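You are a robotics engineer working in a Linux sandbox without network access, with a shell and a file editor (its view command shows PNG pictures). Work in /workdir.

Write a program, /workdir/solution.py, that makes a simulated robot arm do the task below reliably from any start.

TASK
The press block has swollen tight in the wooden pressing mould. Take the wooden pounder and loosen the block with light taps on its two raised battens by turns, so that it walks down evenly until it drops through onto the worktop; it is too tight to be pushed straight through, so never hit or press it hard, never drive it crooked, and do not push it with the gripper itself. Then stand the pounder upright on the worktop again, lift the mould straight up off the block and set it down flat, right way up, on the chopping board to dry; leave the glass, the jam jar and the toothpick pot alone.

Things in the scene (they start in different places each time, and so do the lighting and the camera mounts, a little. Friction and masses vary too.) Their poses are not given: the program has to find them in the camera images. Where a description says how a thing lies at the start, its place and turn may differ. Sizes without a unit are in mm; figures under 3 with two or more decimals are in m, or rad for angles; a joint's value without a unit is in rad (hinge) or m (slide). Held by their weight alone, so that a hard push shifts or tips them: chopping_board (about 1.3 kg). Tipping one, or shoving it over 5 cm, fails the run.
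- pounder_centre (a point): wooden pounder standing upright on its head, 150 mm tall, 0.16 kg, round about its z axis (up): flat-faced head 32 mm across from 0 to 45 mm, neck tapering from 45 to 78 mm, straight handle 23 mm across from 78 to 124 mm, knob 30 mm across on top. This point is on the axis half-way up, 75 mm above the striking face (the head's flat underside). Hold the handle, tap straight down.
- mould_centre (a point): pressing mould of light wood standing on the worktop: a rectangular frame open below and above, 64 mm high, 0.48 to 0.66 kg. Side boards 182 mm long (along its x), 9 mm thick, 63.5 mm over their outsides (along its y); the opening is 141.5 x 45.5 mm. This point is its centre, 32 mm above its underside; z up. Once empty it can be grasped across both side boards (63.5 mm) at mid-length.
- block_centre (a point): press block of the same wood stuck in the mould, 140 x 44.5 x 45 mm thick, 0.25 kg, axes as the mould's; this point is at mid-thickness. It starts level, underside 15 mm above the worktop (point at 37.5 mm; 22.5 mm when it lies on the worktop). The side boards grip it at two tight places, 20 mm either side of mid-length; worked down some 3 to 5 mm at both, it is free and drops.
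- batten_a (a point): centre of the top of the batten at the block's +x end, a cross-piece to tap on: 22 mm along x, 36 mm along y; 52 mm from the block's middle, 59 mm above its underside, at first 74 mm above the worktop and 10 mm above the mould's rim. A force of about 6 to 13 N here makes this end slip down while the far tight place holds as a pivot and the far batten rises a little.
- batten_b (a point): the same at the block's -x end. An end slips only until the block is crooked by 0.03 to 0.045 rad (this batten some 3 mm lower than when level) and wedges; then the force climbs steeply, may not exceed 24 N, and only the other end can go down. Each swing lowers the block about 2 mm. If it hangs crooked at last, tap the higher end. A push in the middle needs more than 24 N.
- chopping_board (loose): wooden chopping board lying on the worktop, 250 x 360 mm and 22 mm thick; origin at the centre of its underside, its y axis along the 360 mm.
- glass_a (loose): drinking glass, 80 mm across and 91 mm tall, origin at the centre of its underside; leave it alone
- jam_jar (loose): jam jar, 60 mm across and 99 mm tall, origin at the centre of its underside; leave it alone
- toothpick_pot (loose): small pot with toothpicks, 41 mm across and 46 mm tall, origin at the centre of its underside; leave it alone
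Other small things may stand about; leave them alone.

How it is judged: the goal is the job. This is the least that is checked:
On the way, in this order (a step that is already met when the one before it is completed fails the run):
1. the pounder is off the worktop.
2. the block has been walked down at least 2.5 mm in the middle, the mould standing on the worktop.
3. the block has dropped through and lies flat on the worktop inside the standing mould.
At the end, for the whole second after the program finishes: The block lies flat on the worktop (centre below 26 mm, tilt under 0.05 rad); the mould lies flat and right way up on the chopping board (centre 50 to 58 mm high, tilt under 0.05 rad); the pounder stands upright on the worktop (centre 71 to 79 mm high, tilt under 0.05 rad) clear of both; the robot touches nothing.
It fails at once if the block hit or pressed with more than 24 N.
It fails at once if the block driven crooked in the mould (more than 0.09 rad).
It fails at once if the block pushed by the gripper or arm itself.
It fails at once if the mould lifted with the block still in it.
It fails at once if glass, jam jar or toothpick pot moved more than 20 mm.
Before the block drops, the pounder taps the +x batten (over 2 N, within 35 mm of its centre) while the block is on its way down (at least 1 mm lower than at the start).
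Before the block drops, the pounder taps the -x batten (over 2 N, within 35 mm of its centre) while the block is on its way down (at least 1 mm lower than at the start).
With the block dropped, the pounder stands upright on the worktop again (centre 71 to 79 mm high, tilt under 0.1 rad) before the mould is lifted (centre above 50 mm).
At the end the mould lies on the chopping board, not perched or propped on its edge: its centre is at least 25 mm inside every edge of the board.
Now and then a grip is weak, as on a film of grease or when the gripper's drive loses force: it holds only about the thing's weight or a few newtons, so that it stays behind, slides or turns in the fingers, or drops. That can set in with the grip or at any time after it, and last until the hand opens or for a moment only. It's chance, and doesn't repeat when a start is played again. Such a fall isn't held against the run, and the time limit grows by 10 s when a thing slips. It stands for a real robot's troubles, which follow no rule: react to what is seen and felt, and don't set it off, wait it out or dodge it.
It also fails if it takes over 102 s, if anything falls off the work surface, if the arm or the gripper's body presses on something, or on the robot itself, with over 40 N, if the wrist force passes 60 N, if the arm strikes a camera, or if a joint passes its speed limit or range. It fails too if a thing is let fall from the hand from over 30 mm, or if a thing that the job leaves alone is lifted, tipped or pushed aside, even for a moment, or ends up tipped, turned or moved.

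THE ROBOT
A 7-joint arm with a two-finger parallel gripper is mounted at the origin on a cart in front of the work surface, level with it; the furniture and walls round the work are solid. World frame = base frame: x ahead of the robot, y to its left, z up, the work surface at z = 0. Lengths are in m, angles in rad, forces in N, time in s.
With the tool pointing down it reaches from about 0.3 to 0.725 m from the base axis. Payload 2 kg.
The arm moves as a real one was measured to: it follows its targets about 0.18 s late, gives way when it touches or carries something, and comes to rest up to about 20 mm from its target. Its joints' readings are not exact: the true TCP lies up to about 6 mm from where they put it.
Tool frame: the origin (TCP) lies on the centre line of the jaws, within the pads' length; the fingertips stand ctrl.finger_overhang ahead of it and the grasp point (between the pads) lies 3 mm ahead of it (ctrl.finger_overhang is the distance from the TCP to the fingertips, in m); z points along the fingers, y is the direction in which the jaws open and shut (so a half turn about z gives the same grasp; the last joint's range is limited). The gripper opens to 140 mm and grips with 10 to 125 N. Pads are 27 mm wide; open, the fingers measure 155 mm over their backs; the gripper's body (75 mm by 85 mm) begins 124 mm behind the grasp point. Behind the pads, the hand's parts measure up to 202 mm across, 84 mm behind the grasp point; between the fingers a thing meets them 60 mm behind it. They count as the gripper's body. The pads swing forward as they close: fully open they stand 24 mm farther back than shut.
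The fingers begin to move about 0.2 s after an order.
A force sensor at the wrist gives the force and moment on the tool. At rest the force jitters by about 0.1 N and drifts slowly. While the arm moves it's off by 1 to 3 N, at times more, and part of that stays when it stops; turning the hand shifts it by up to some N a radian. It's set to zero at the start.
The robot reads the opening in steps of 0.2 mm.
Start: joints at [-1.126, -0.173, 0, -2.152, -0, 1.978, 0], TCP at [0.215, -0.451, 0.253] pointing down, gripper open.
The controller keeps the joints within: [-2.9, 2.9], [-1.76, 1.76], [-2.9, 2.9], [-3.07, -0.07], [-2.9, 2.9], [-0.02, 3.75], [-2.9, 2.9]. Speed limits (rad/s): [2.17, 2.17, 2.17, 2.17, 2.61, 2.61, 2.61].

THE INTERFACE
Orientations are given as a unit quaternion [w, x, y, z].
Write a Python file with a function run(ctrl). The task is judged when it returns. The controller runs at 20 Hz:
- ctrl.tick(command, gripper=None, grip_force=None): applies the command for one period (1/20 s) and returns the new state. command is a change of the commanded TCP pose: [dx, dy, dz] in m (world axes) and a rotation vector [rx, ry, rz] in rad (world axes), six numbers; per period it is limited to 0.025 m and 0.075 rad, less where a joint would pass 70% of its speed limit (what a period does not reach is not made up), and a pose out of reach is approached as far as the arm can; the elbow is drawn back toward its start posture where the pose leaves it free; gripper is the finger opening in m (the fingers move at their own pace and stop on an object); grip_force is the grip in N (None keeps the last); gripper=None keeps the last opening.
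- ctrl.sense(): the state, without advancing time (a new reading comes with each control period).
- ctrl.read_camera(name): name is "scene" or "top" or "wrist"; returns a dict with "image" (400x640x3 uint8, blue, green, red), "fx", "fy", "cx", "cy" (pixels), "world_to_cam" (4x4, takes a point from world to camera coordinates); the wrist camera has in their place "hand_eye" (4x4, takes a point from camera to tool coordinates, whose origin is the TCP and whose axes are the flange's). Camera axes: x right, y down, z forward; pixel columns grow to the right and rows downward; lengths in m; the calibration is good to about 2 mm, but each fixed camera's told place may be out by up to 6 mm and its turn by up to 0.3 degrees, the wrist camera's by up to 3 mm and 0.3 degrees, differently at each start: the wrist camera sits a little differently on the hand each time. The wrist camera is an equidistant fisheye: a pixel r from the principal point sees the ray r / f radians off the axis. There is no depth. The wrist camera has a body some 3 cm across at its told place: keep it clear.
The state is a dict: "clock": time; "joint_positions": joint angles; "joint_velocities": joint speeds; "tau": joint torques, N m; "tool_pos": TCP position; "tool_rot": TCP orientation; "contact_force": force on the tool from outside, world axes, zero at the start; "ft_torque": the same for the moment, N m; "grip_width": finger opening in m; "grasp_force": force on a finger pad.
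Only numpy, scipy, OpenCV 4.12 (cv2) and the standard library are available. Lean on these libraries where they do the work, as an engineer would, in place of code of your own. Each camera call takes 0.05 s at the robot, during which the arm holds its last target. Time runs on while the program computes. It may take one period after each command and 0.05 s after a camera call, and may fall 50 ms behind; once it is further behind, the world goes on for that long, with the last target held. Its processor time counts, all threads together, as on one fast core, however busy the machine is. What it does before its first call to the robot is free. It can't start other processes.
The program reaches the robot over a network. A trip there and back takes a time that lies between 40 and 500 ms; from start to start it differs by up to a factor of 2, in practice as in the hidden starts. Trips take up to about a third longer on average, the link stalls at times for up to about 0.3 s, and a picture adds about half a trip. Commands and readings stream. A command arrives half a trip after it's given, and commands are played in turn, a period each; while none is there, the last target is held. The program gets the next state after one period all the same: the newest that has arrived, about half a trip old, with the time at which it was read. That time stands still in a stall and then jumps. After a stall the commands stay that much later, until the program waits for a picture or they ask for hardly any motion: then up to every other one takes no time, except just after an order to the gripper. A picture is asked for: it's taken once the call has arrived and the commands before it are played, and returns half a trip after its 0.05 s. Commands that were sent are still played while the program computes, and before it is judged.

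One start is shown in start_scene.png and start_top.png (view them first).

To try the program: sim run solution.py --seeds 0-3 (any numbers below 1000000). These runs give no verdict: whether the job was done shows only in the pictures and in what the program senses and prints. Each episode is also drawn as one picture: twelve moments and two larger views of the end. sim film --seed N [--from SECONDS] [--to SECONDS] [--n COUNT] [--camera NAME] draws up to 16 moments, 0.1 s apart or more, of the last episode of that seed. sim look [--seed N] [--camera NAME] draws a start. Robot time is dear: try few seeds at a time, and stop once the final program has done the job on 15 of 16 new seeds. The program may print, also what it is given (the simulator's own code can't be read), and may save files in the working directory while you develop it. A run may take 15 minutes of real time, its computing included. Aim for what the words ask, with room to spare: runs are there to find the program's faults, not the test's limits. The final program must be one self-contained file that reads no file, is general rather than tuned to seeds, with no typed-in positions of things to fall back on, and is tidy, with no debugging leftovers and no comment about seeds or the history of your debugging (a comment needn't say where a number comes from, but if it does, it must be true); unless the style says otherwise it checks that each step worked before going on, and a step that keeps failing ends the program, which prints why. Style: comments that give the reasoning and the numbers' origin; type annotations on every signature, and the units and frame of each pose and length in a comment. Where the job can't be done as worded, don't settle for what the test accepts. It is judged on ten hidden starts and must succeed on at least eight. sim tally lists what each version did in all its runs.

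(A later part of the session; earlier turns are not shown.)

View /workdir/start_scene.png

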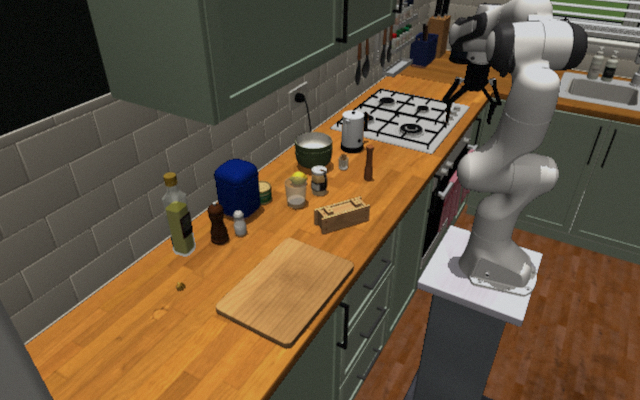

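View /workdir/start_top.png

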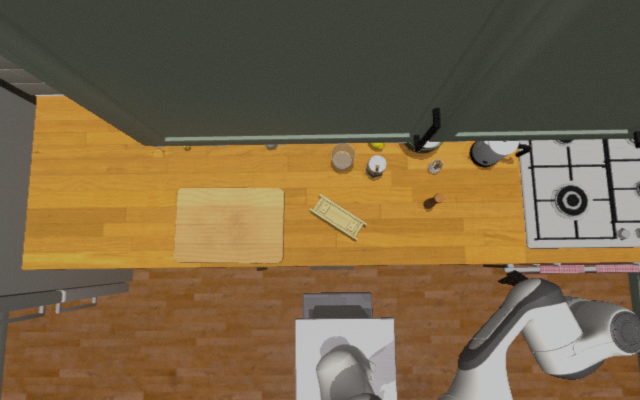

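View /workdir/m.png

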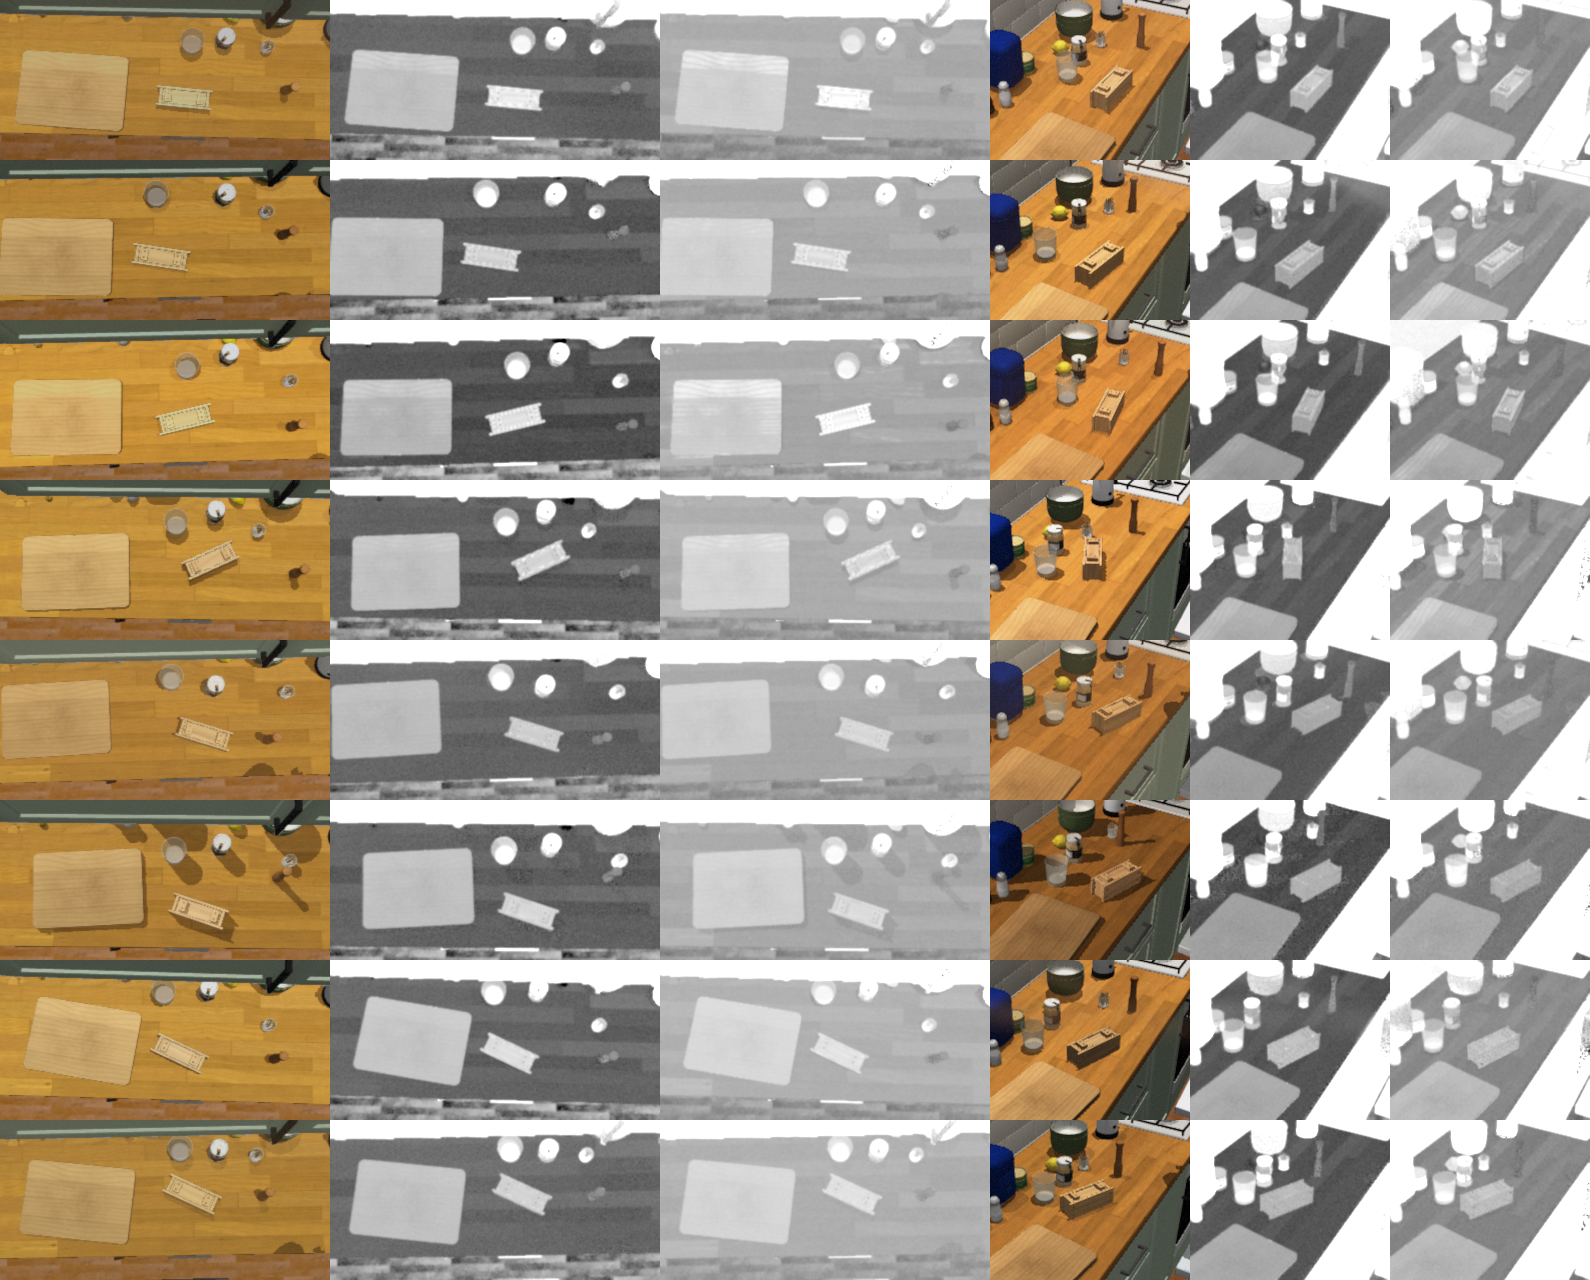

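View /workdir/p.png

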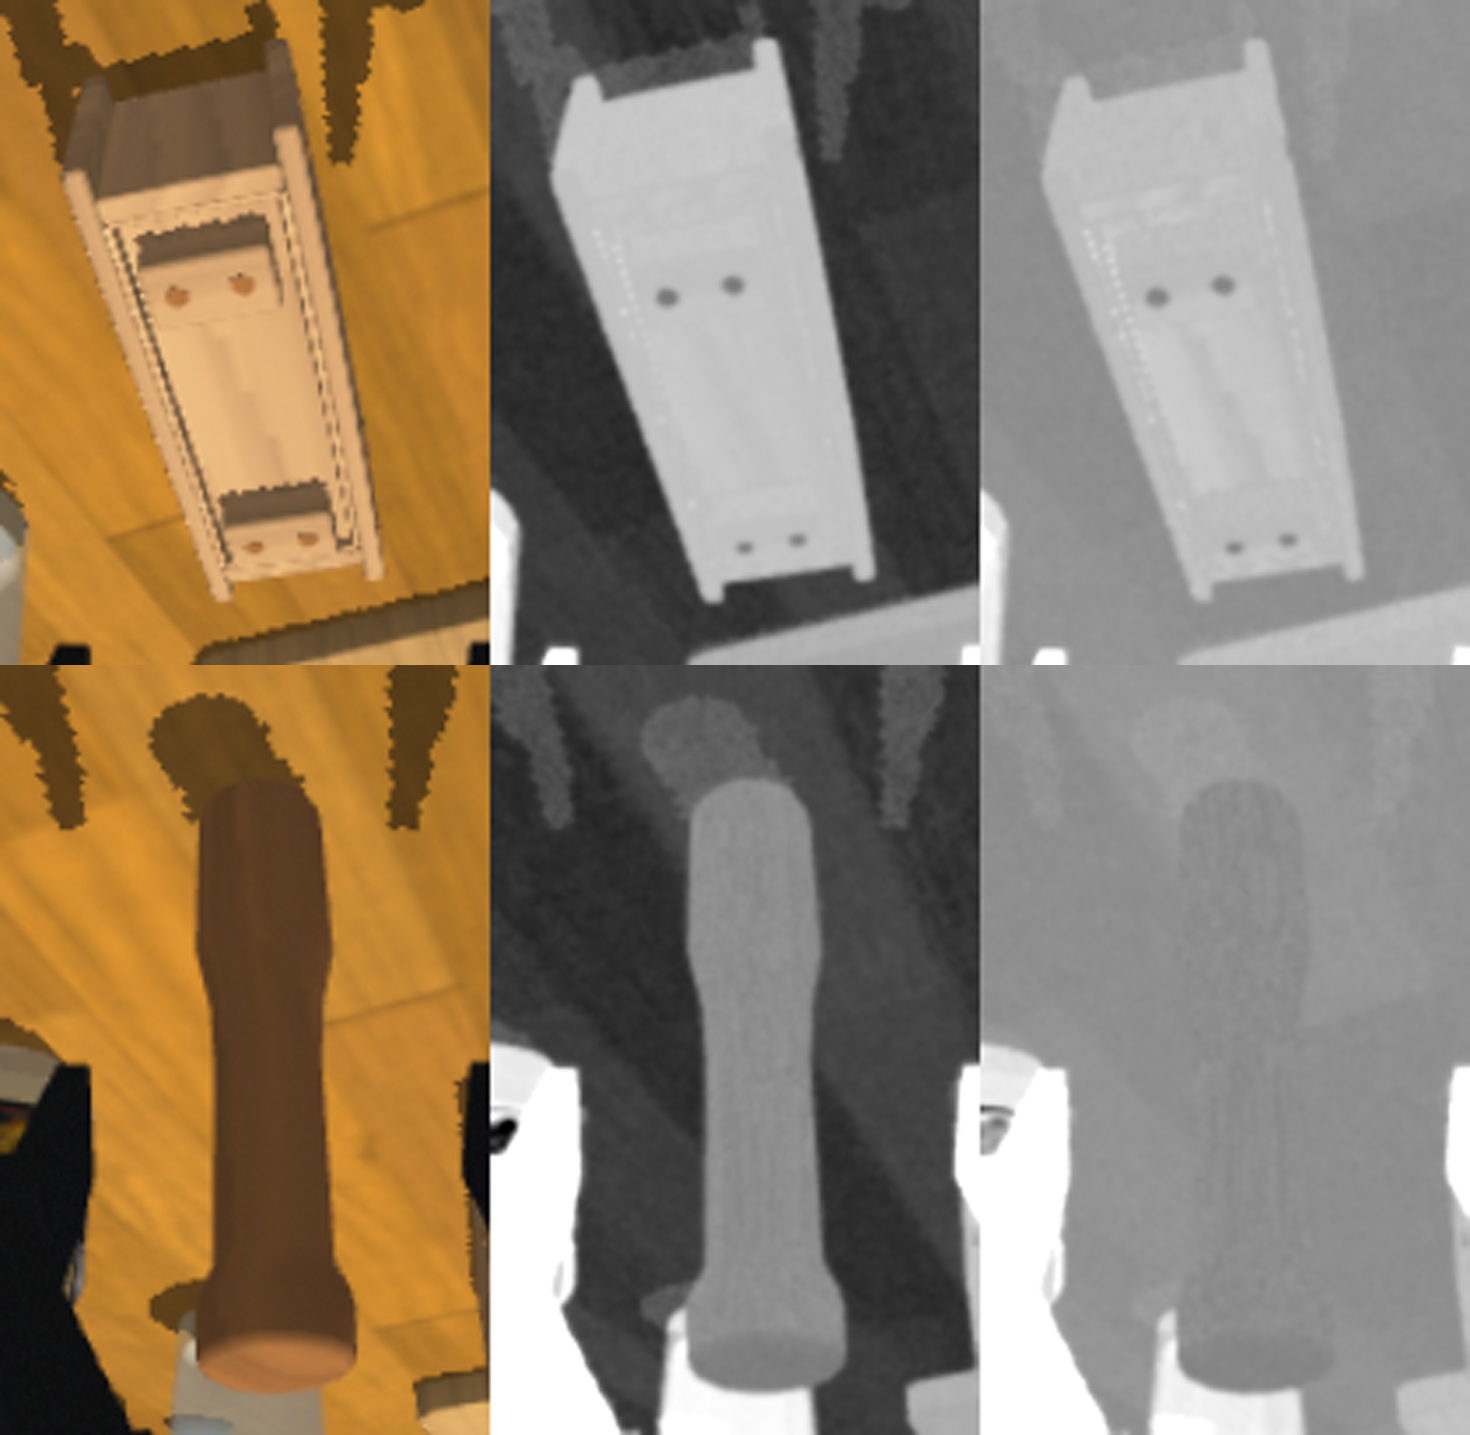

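```bash
cd /workdir; cat > sc.py <<'E'
import cv2,numpy as np,pickle
def ch(im):
    f=np.log(cv2.GaussianBlur(im.astype(np.float32),(0,0),.7)+.5)
    return f[...,0]-f[...,2],f[...,1]-f[...,2]
def sc(im):
    a,b=ch(im);a0,b0=np.median(a),np.median(b)
    H=np.histogram2d((b-b0).ravel(),(a-a0).ravel(),[100,160],[[-.5,.5],[-.4,1.6]])[0][::-1]
    o=cv2.resize(cv2.applyColorMap(np.clip(np.log1p(H)*50,0,255).astype(np.uint8),2),None,fx=2,fy=2,interpolation=0)
    cv2.line(o,(0,100),(320,100),(255,)*3)
    for u in (0,.5,1):cv2.line(o,(int((u+.4)*160),0),(int((u+.4)*160),200),(255,)*3)
    cv2.putText(o,'%.2f %.2f'%(a0,b0),(5,15),0,.5,(255,)*3)
    return o
rows=[]
for i in (0,3,6,8,9,10,11,13):
    D=pickle.load(open(f'd/s{i}.pkl','rb'))
    rows.append(np.hstack([sc(D['top']['image'][190:255,200:460]),sc(D['top']['image'][190:245,395:450]),sc(D['scene']['image'][145:200,345:390]),sc(D['wrist']['image'][60:180,510:610])]))
log,pics=pickle.load(open('d/p2.pkl','rb'))
rows.append(np.hstack([sc(pics[k][1]['image'][20:260,250:400]) for k in (0,1,2,6)]))
cv2.imwrite('m.png',np.vstack(rows))
E
python3 sc.py
```

View /workdir/m.png

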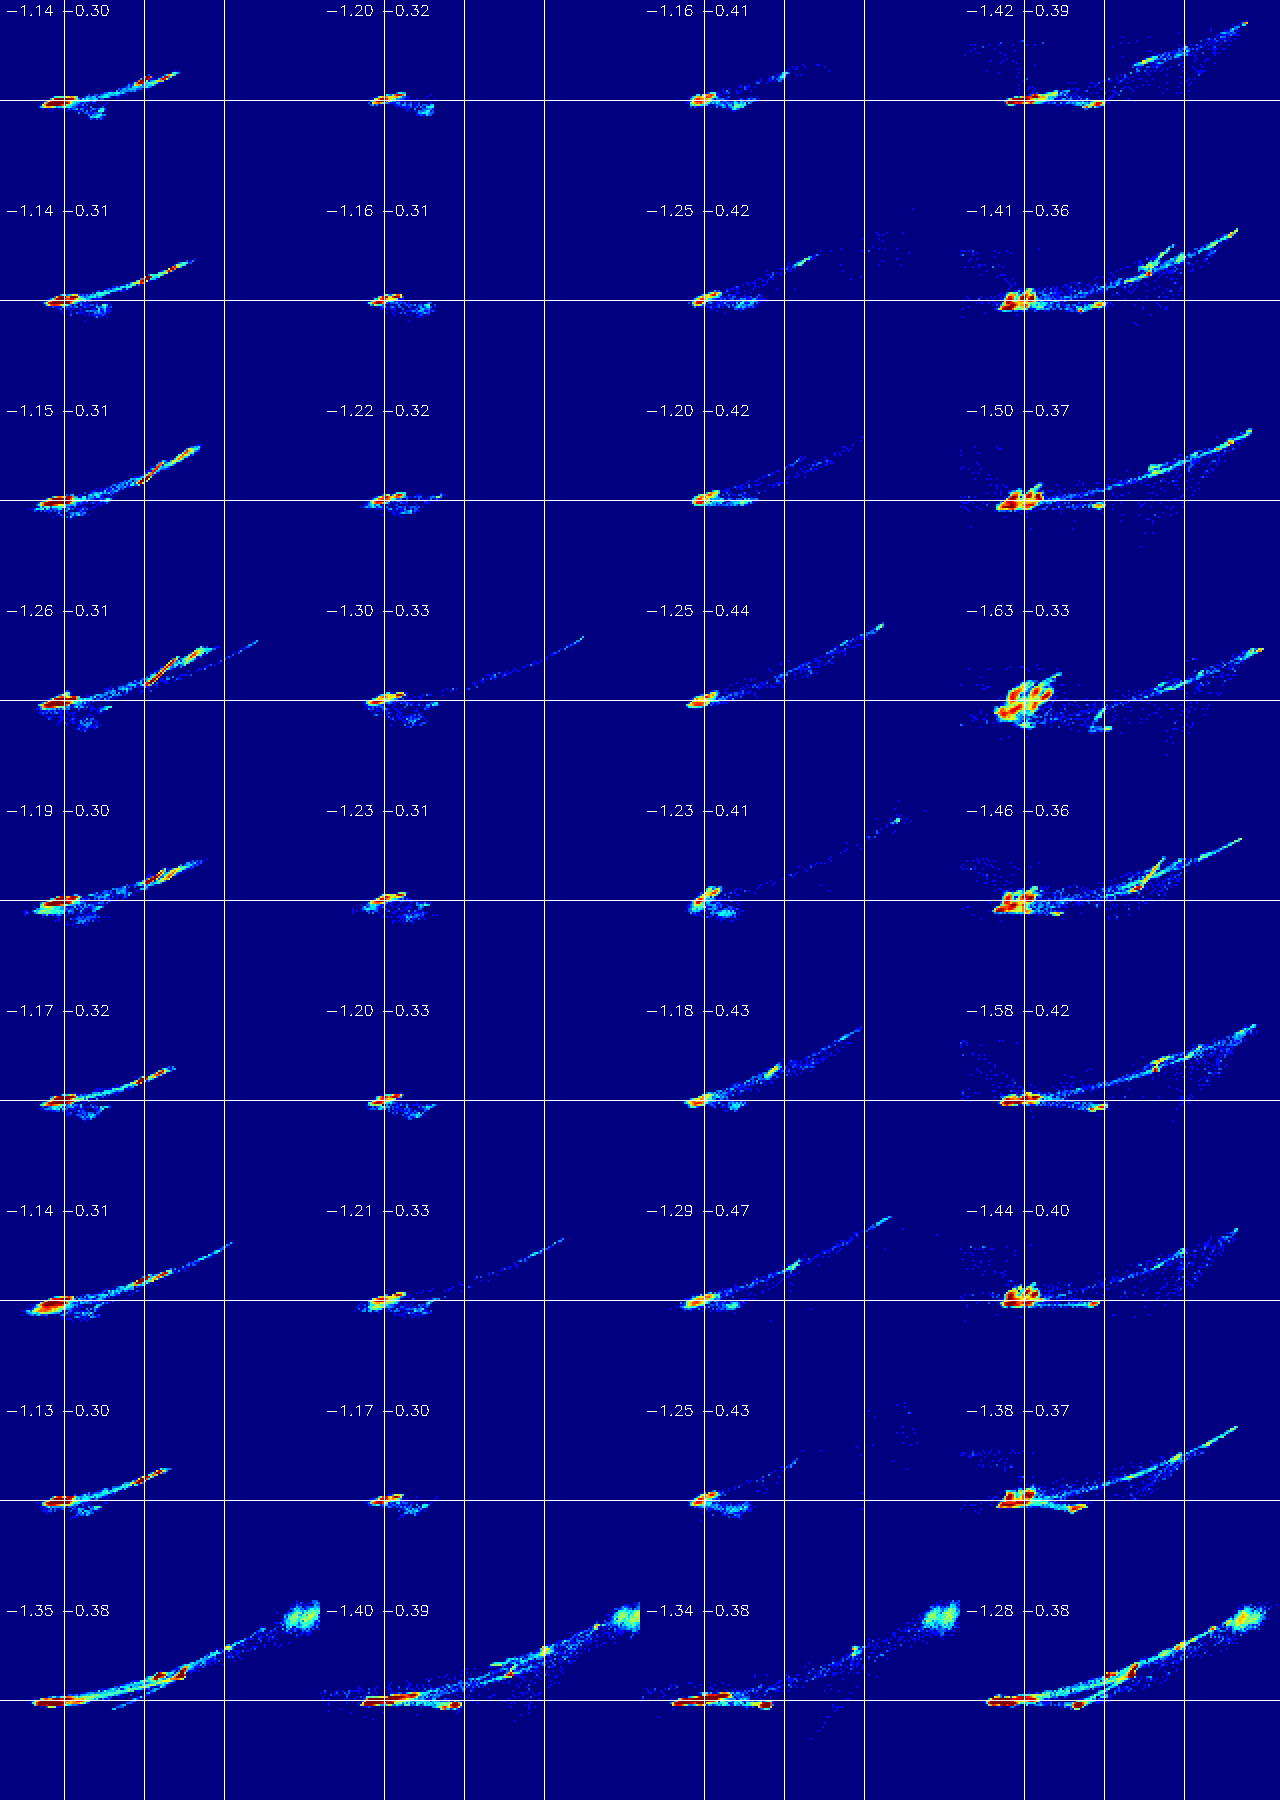

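```bash
cd /workdir; cat > part1.py <<'E'
"""Tap a stuck press block out of its mould, then set the mould on the chopping board.

Units are m, rad, N and s. Poses are in the world (base) frame unless a comment says "tool frame"
or names a thing's own frame. Sizes come from the task sheet; figures marked "measured" come from
trial runs on this robot.
"""
from __future__ import annotations

from collections.abc import Callable, Sequence
from dataclasses import dataclass
from itertools import product
from typing import Any

import cv2
import numpy as np
from numpy.typing import ArrayLike
from scipy.optimize import minimize
from scipy.spatial.transform import Rotation

cv2.setNumThreads(1)  # processor time is charged for all threads together

UP = np.array([0.0, 0.0, 1.0])


class StepFailed(Exception):
    """A step that cannot be made to work; the message says why."""


@dataclass(frozen=True)
class Pose:
    """A frame: origin `pos` (m) and orientation `rot`, both in its parent frame."""

    pos: np.ndarray
    rot: Rotation

    def apply(self, points: ArrayLike) -> np.ndarray:
        """Points (m) of this frame, expressed in the parent frame."""
        return np.asarray(points) @ self.rot.as_matrix().T + self.pos

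    def __mul__(self, other: Pose) -> Pose:
        return Pose(self.apply(other.pos), self.rot * other.rot)

    def inv(self) -> Pose:
        return Pose(-self.rot.inv().apply(self.pos), self.rot.inv())

    def shifted(self, offset: ArrayLike) -> Pose:
        """The same frame moved by `offset` (m, parent frame)."""
        return Pose(self.pos + offset, self.rot)

    @property
    def axis(self) -> np.ndarray:
        """Unit z axis in the parent frame."""
        return self.rot.apply(UP)

    @property
    def yaw(self) -> float:
        """Heading of the x axis (rad)."""
        x_axis = self.rot.apply([1.0, 0.0, 0.0])
        return float(np.arctan2(x_axis[1], x_axis[0]))


def upright(x: float, y: float, z: float = 0.0, yaw: float = 0.0) -> Pose:
    """A level frame at (x, y, z) m, turned by `yaw` rad."""
    return Pose(np.array([x, y, z]), Rotation.from_rotvec(yaw * UP))


def from_matrix(matrix: np.ndarray) -> Pose:
    return Pose(matrix[:3, 3].copy(), Rotation.from_matrix(matrix[:3, :3]))


# ---------------------------------------------------------------- the things
# A shape is a stack of convex parts, each given by its vertices (m) in the thing's own frame,
# whose origin is the centre of its underside.

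POUNDER_HEIGHT = 0.150
MOULD_LENGTH, MOULD_WIDTH, MOULD_HEIGHT = 0.182, 0.0635, 0.064
BOARD_WIDTH, BOARD_LENGTH, BOARD_HEIGHT = 0.250, 0.360, 0.022
BATTEN_X, BATTEN_START, BATTEN_DROPPED = 0.052, 0.074, 0.059  # top's centre, mould frame


def box(half_x: float, y_from: float, y_to: float, height: float) -> np.ndarray:
    return np.array(list(product((-half_x, half_x), (y_from, y_to), (0.0, height))))


def turned(profile: Sequence[tuple[float, float]]) -> np.ndarray:
    """Shape of revolution from (height, radius) pairs in m."""
    angles = np.linspace(0.0, 2 * np.pi, 16, endpoint=False)
    rings = [np.c_[r * np.cos(angles), r * np.sin(angles), np.full(16, z)] for z, r in profile]
    return np.array([np.vstack(pair) for pair in zip(rings, rings[1:])])


# The knob's shoulder (124 to 133 mm) and the end boards (9 mm) are read from wrist pictures.
POUNDER = turned([(0.0, 0.016), (0.045, 0.016), (0.078, 0.0115), (0.124, 0.0115),
                  (0.133, 0.015), (POUNDER_HEIGHT, 0.015)])
MOULD = np.array([box(MOULD_LENGTH / 2, 0.02275, MOULD_WIDTH / 2, MOULD_HEIGHT),
                  box(MOULD_LENGTH / 2, -MOULD_WIDTH / 2, -0.02275, MOULD_HEIGHT),
                  box(0.07975, -0.02275, 0.02275, MOULD_HEIGHT)])
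BOARD = np.array([box(BOARD_WIDTH / 2, -BOARD_LENGTH / 2, BOARD_LENGTH / 2, BOARD_HEIGHT)])

# The part of the worktop that is searched: from its front edge (measured, x = 0.33) to the
# arm's reach, on a 4 mm grid.
CELL = 0.004
GRID_X, GRID_Y = np.meshgrid(np.arange(0.332, 0.72, CELL), np.arange(-0.56, 0.72, CELL),
                             indexing="ij")


def grid_at(height: float) -> np.ndarray:
    """The search grid's points (m) at `height` above the worktop."""
    return np.dstack([GRID_X, GRID_Y, np.full_like(GRID_X, height)])


# ---------------------------------------------------------------- seeing

def ramp(value: np.ndarray, zero: float, width: float) -> np.ndarray:
    """Soft threshold: -1 below `zero - width`, +1 above `zero + width`."""
    return np.clip((value - zero) / width, -1.0, 1.0).astype(np.float32)


class View:
    """One picture, as maps that say for each pixel how much (-1 to 1) it looks like a wood."""

    def __init__(self, shot: dict[str, Any], tool: Pose) -> None:
        """`tool` is the TCP's pose when the picture was taken."""
        self.fisheye = "hand_eye" in shot
        self.camera = (tool * from_matrix(shot["hand_eye"]) if self.fisheye
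                       else from_matrix(shot["world_to_cam"]).inv())
        self.focal = np.array([shot["fx"], shot["fy"]])
        self.centre = np.array([shot["cx"], shot["cy"]])
        # Colour ratios hardly change with shade. They are scaled so that the worktop, the
        # commonest orange in the search area, is 0 and grey is 1, which cancels the lamp's tint.
        log = np.log(cv2.GaussianBlur(shot["image"].astype(np.float32), (0, 0), 0.7) + 0.5)
        ratios = log[..., :2] - log[..., 2:]
        seen = self.sample(ratios, grid_at(0.0)[::3, ::3]).reshape(-1, 2)
        orange = seen[seen[:, 0] < -0.9]
        if len(orange) < 50:
            raise StepFailed("a camera does not show the worktop")
        self.blue, green = cv2.split(1.0 - ratios / np.median(orange, axis=0))
        # Measured (blue, green): mould and board (0.4 to 0.65, 0.25 to 0.6), pounder (0.15 to
        # 0.35, -0.25 to 0), worktop within 0.15 of (0, 0), glass and metal above 0.7 in blue.
        self.pale = np.minimum(ramp(self.blue, 0.29, 0.1), -ramp(self.blue, 0.78, 0.06))
        self.brown = np.minimum(ramp(self.blue - green, 0.19, 0.08), -ramp(green, 0.12, 0.06))
        self.brown = np.minimum(self.brown, ramp(self.blue, 0.06, 0.06))

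    def sample(self, image: np.ndarray, points: np.ndarray) -> np.ndarray:
        """Values of `image` where an (h, w, 3) array of points (m) appears; 0 out of view."""
        local = self.camera.inv().apply(points)
        off_axis = np.hypot(local[..., 0], local[..., 1]) + 1e-9
        scale = (np.arctan2(off_axis, local[..., 2]) / off_axis if self.fisheye
                 else 1.0 / local[..., 2])
        pixels = local[..., :2] * scale[..., None] * self.focal + self.centre
        return cv2.remap(image, pixels.astype(np.float32), None, cv2.INTER_LINEAR)


class Patch:
    """A wood map redrawn as a pinhole view aimed at one thing, so that its edges are straight."""

    def __init__(self, view: View, wood: np.ndarray, centre: np.ndarray, radius: float) -> None:
        """Covers `radius` m about the point `centre` (m), with two samples to a camera pixel."""
        ray = centre - view.camera.pos
        aim = Rotation.align_vectors([ray], [UP])[0]
        self.origin, self.axes = view.camera.pos, aim.as_matrix()
        self.focal = 2.0 * view.focal[0]
        self.half = int(radius / np.linalg.norm(ray) * self.focal)
        span = np.arange(-self.half, self.half + 1) / self.focal
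        u, v = np.meshgrid(span, span)
        rays = np.dstack([u, v, np.ones_like(u)])
        self.wood = view.sample(wood, Pose(self.origin, aim).apply(rays))

    def outline(self, parts: np.ndarray) -> np.ndarray:
        """Mask of the silhouette of convex parts (vertices in m)."""
        local = (parts - self.origin) @ self.axes
        pixels = local[..., :2] / local[..., 2:] * self.focal + self.half
        mask = np.zeros(self.wood.shape, np.uint8)
        for part in np.round(pixels * 16).astype(np.int32):  # 4 bits of sub-pixel position
            cv2.fillConvexPoly(mask, cv2.convexHull(part), 1, shift=4)
        return mask

    def evidence(self, parts: np.ndarray) -> tuple[float, int]:
        """Mean of the wood map inside the silhouette, and the silhouette's area in samples."""
        mask = self.outline(parts)
        return cv2.mean(self.wood, mask)[0], cv2.countNonZero(mask)


def fit(patches: Sequence[Patch], shape: np.ndarray, place: Callable[[np.ndarray], Pose],
        steps: Sequence[float]) -> tuple[Pose, float]:
    """The pose whose silhouettes cover most of the right wood and least of anything else.

    `place` turns parameters into a pose, zeros being the first guess; `steps` are their likely
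    errors. Also returns the match, 1 where the silhouettes hold nothing but that wood.
    """
    def evidence(x: np.ndarray) -> np.ndarray:
        parts = place(x * steps).apply(shape)
        return np.array([patch.evidence(parts) for patch in patches])

    n = len(steps)
    best = minimize(lambda x: -evidence(x).prod(axis=1).sum(), np.zeros(n), method="Nelder-Mead",
                    options={"initial_simplex": np.vstack([np.zeros(n), np.eye(n)]),
                             "xatol": 0.04, "fatol": np.inf, "maxfev": 200}).x
    return place(best * steps), float(evidence(best)[:, 0].mean())


def find_rectangle(wood: np.ndarray, length: float, width: float) -> tuple[Pose, float]:
    """Best place of a `length` x `width` m rectangle in a wood map on the search grid.

    Its x axis runs along `length` and points to the robot's left. The match is 1 for wood all
    over it and none in a 12 mm band round it.
    """
    band = 0.012
    half = int((np.hypot(length, width) / 2 + band) / CELL)
    dx, dy = np.mgrid[-half:half + 1, -half:half + 1] * CELL
    wood = cv2.copyMakeBorder(wood, *[half] * 4, cv2.BORDER_CONSTANT, value=-1.0)
    found = []
    for yaw in np.linspace(0.0, np.pi, 30, endpoint=False):
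        outside = np.maximum(abs(dx * np.cos(yaw) + dy * np.sin(yaw)) - length / 2,
                             abs(dy * np.cos(yaw) - dx * np.sin(yaw)) - width / 2)
        inner, ring = outside <= 0, (outside > 0) & (outside < band)
        kernel = np.float32(inner / inner.sum() - ring / ring.sum()) / 2
        _, match, _, (col, row) = cv2.minMaxLoc(cv2.matchTemplate(wood, kernel, cv2.TM_CCORR))
        found.append((upright(GRID_X[row, col], GRID_Y[row, col], 0.0, yaw), match))
    return max(found, key=lambda entry: entry[1])


def find_board(top: View) -> Pose:
    guess, match = find_rectangle(top.sample(top.pale, grid_at(BOARD_HEIGHT)),
                                  BOARD_LENGTH, BOARD_WIDTH)
    if match < 0.5:
        raise StepFailed("the chopping board is not to be seen")
    return fit([Patch(top, top.pale, guess.pos, 0.25)], BOARD,
               lambda p: guess * upright(p[0], p[1], 0.0, p[2] - np.pi / 2),
               [0.004, 0.004, 0.04])[0]


def find_mould(top: View) -> Pose:
    pose, match = find_rectangle(top.sample(top.pale, grid_at(MOULD_HEIGHT)),
                                 MOULD_LENGTH - 0.01, MOULD_WIDTH + 0.004)
    if match < 0.5:
        raise StepFailed("the mould is not to be seen on the worktop")
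    return pose


def refine_mould(views: Sequence[View], guess: Pose, board: Pose) -> tuple[Pose, float]:
    """The standing mould's pose and match. The board, being of like colour, is blanked out."""
    patches = [Patch(view, view.pale, guess.apply(UP * MOULD_HEIGHT / 2), 0.125) for view in views]
    for patch in patches:
        patch.wood[cv2.dilate(patch.outline(board.apply(BOARD)), np.ones((15, 15))) > 0] = 0.0
    return fit(patches, MOULD, lambda p: guess * upright(*p), [0.006, 0.006, 0.004, 0.04])


def find_pounder(views: Sequence[View]) -> tuple[Pose, float]:
    """The place where all views show brown along an upright pounder's axis, and the match."""
    heights = np.linspace(0.01, POUNDER_HEIGHT - 0.01, 7)
    match = np.min([np.mean([view.sample(view.brown, grid_at(z)) for z in heights], axis=0)
                    for view in views], axis=0)
    cell = np.unravel_index(cv2.blur(match, (3, 3)).argmax(), match.shape)
    return upright(GRID_X[cell], GRID_Y[cell]), float(match[cell])


def refine_pounder(views: Sequence[View], guess: Pose) -> tuple[Pose, float]:
    """The upright pounder's pose and match."""
    patches = [Patch(view, view.brown, guess.apply(UP * POUNDER_HEIGHT / 2), 0.1) for view in views]
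    return fit(patches, POUNDER, lambda p: guess.shifted(p), [0.006, 0.006, 0.004])
E
cat > t1.py <<'E'
from part1 import *
import pickle,time
np.set_printoptions(precision=1,suppress=True)
def tp(s): return Pose(s['tool_pos'],Rotation.from_quat(s['tool_rot'],scalar_first=True))
def show(v,img,wood,pose,shape,r=.12):
    c=pose.apply(shape).reshape(-1,3).mean(0)
    p=Patch(v,img,c,r);im=p.wood.copy();w=Patch(v,wood,c,r).wood
    im=np.hstack([im,cv2.cvtColor(np.uint8(w*127+128),8)])
    cs=cv2.findContours(p.outline(pose.apply(shape)),0,1)[0]
    cv2.drawContours(im,cs,-1,(0,255,0));cv2.drawContours(im,cs,-1,(0,255,0),offset=(len(w),0))
    return im
if __name__=='__main__':
  rows=[]
  for i in range(16):
    D=pickle.load(open(f'd/s{i}.pkl','rb'));t=time.process_time()
    T=View(D['top'],tp(D['s']));S=View(D['scene'],tp(D['s']))
    b=find_board(T);m0=find_mould(T);m,mm=refine_mould([T,S],m0,b);p0,pm0=find_pounder([T,S]);p,pm=refine_pounder([T,S],p0)
    print(i,'B',b.pos*1e3,'%.2f'%b.yaw,'M',m0.pos*1e3,m.pos*1e3,'%.2f %.2f'%(m.yaw-np.pi/2,mm),'P',p0.pos*1e3,p.pos*1e3,'%.2f %.2f t %.2f'%(pm0,pm,time.process_time()-t))
    rows.append(np.hstack([cv2.resize(x,(300,150)) for x in (show(T,D['top']['image'],T.pale,b,BOARD,.25),show(T,D['top']['image'],T.pale,m,MOULD),show(S,D['scene']['image'],S.pale,m,MOULD),show(T,D['top']['image'],T.brown,p,POUNDER),show(S,D['scene']['image'],S.brown,p,POUNDER))]))
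    if i==0: keep=b,m,p
  cv2.imwrite('m.png',np.vstack(rows[4:]))
  log,pics=pickle.load(open('d/p2.pkl','rb'));b,m,p=keep;rows=[]
  for k in (0,1,2,3):
    n,c,s=pics[k];t=time.process_time();V=View(c,tp(s))
    if k==0: q,mm=refine_mould([V],m,b);rows.append(show(V,c['image'],V.pale,q,MOULD))
    else: q,mm=refine_pounder([V],p);rows.append(show(V,c['image'],V.brown,q,POUNDER,.1))
    print(n,q.pos*1e3,q.yaw-np.pi/2,mm,time.process_time()-t)
  cv2.imwrite('p.png',np.vstack([cv2.resize(r,(1000,500)) for r in rows]))
E
python3 t1.py
```

View /workdir/m.png

View /workdir/p.png

```text
0 B [484.4 400.9   0. ] -0.07 M [480.  28.   0.] [480.5  23.2 -12.4] -0.22 0.81 P [ 500. -216.    0.] [ 500.1 -213.7   -2.8] 0.98 0.36 t 0.38
Traceback (most recent call last):
  File "/workdir/t1.py", line 19, in <module>
    rows.append(np.hstack([cv2.resize(x,(300,150)) for x in (show(T,D['top']['image'],T.pale,b,BOARD,.25),show(T,D['top']['image'],T.pale,m,MOULD),show(S,D['scene']['image'],S.pale,m,MOULD),show(T,D['top']['image'],T.brown,p,POUNDER),show(S,D['scene']['image'],S.brown,p,POUNDER))]))
                                                             ~~~~^^^^^^^^^^^^^^^^^^^^^^^^^^^^^^^^^^^^^^^^
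  File "/workdir/t1.py", line 9, in show
    cs=cv2.findContours(p.outline(pose.apply(shape)),0,1)[0]
       ~~~~~~~~~~~~~~~~^^^^^^^^^^^^^^^^^^^^^^^^^^^^^^^^^^
cv2.error: OpenCV(4.12.0) /io/opencv/modules/imgproc/src/contours_new.cpp:332: error: (-2:Unspecified error) in function 'static std::shared_ptr<ContourScanner_> ContourScanner_::create(cv::ContourDataStorage<cv::Point_<int>, 1024, 0>::storage_t&, cv::ContourDataStorage<signed char, 1024, 0>::storage_t&, cv::Mat, int, int, cv::Point)'
> Modes other than RETR_FLOODFILL and RETR_CCOMP support only CV_8UC1 images (expected: 'img.type() == CV_8UC1'), where
>     'img.type()' is 16 (CV_8UC3)
> must be equal to
>     'CV_8UC1' is 0 (CV_8UC1)
```

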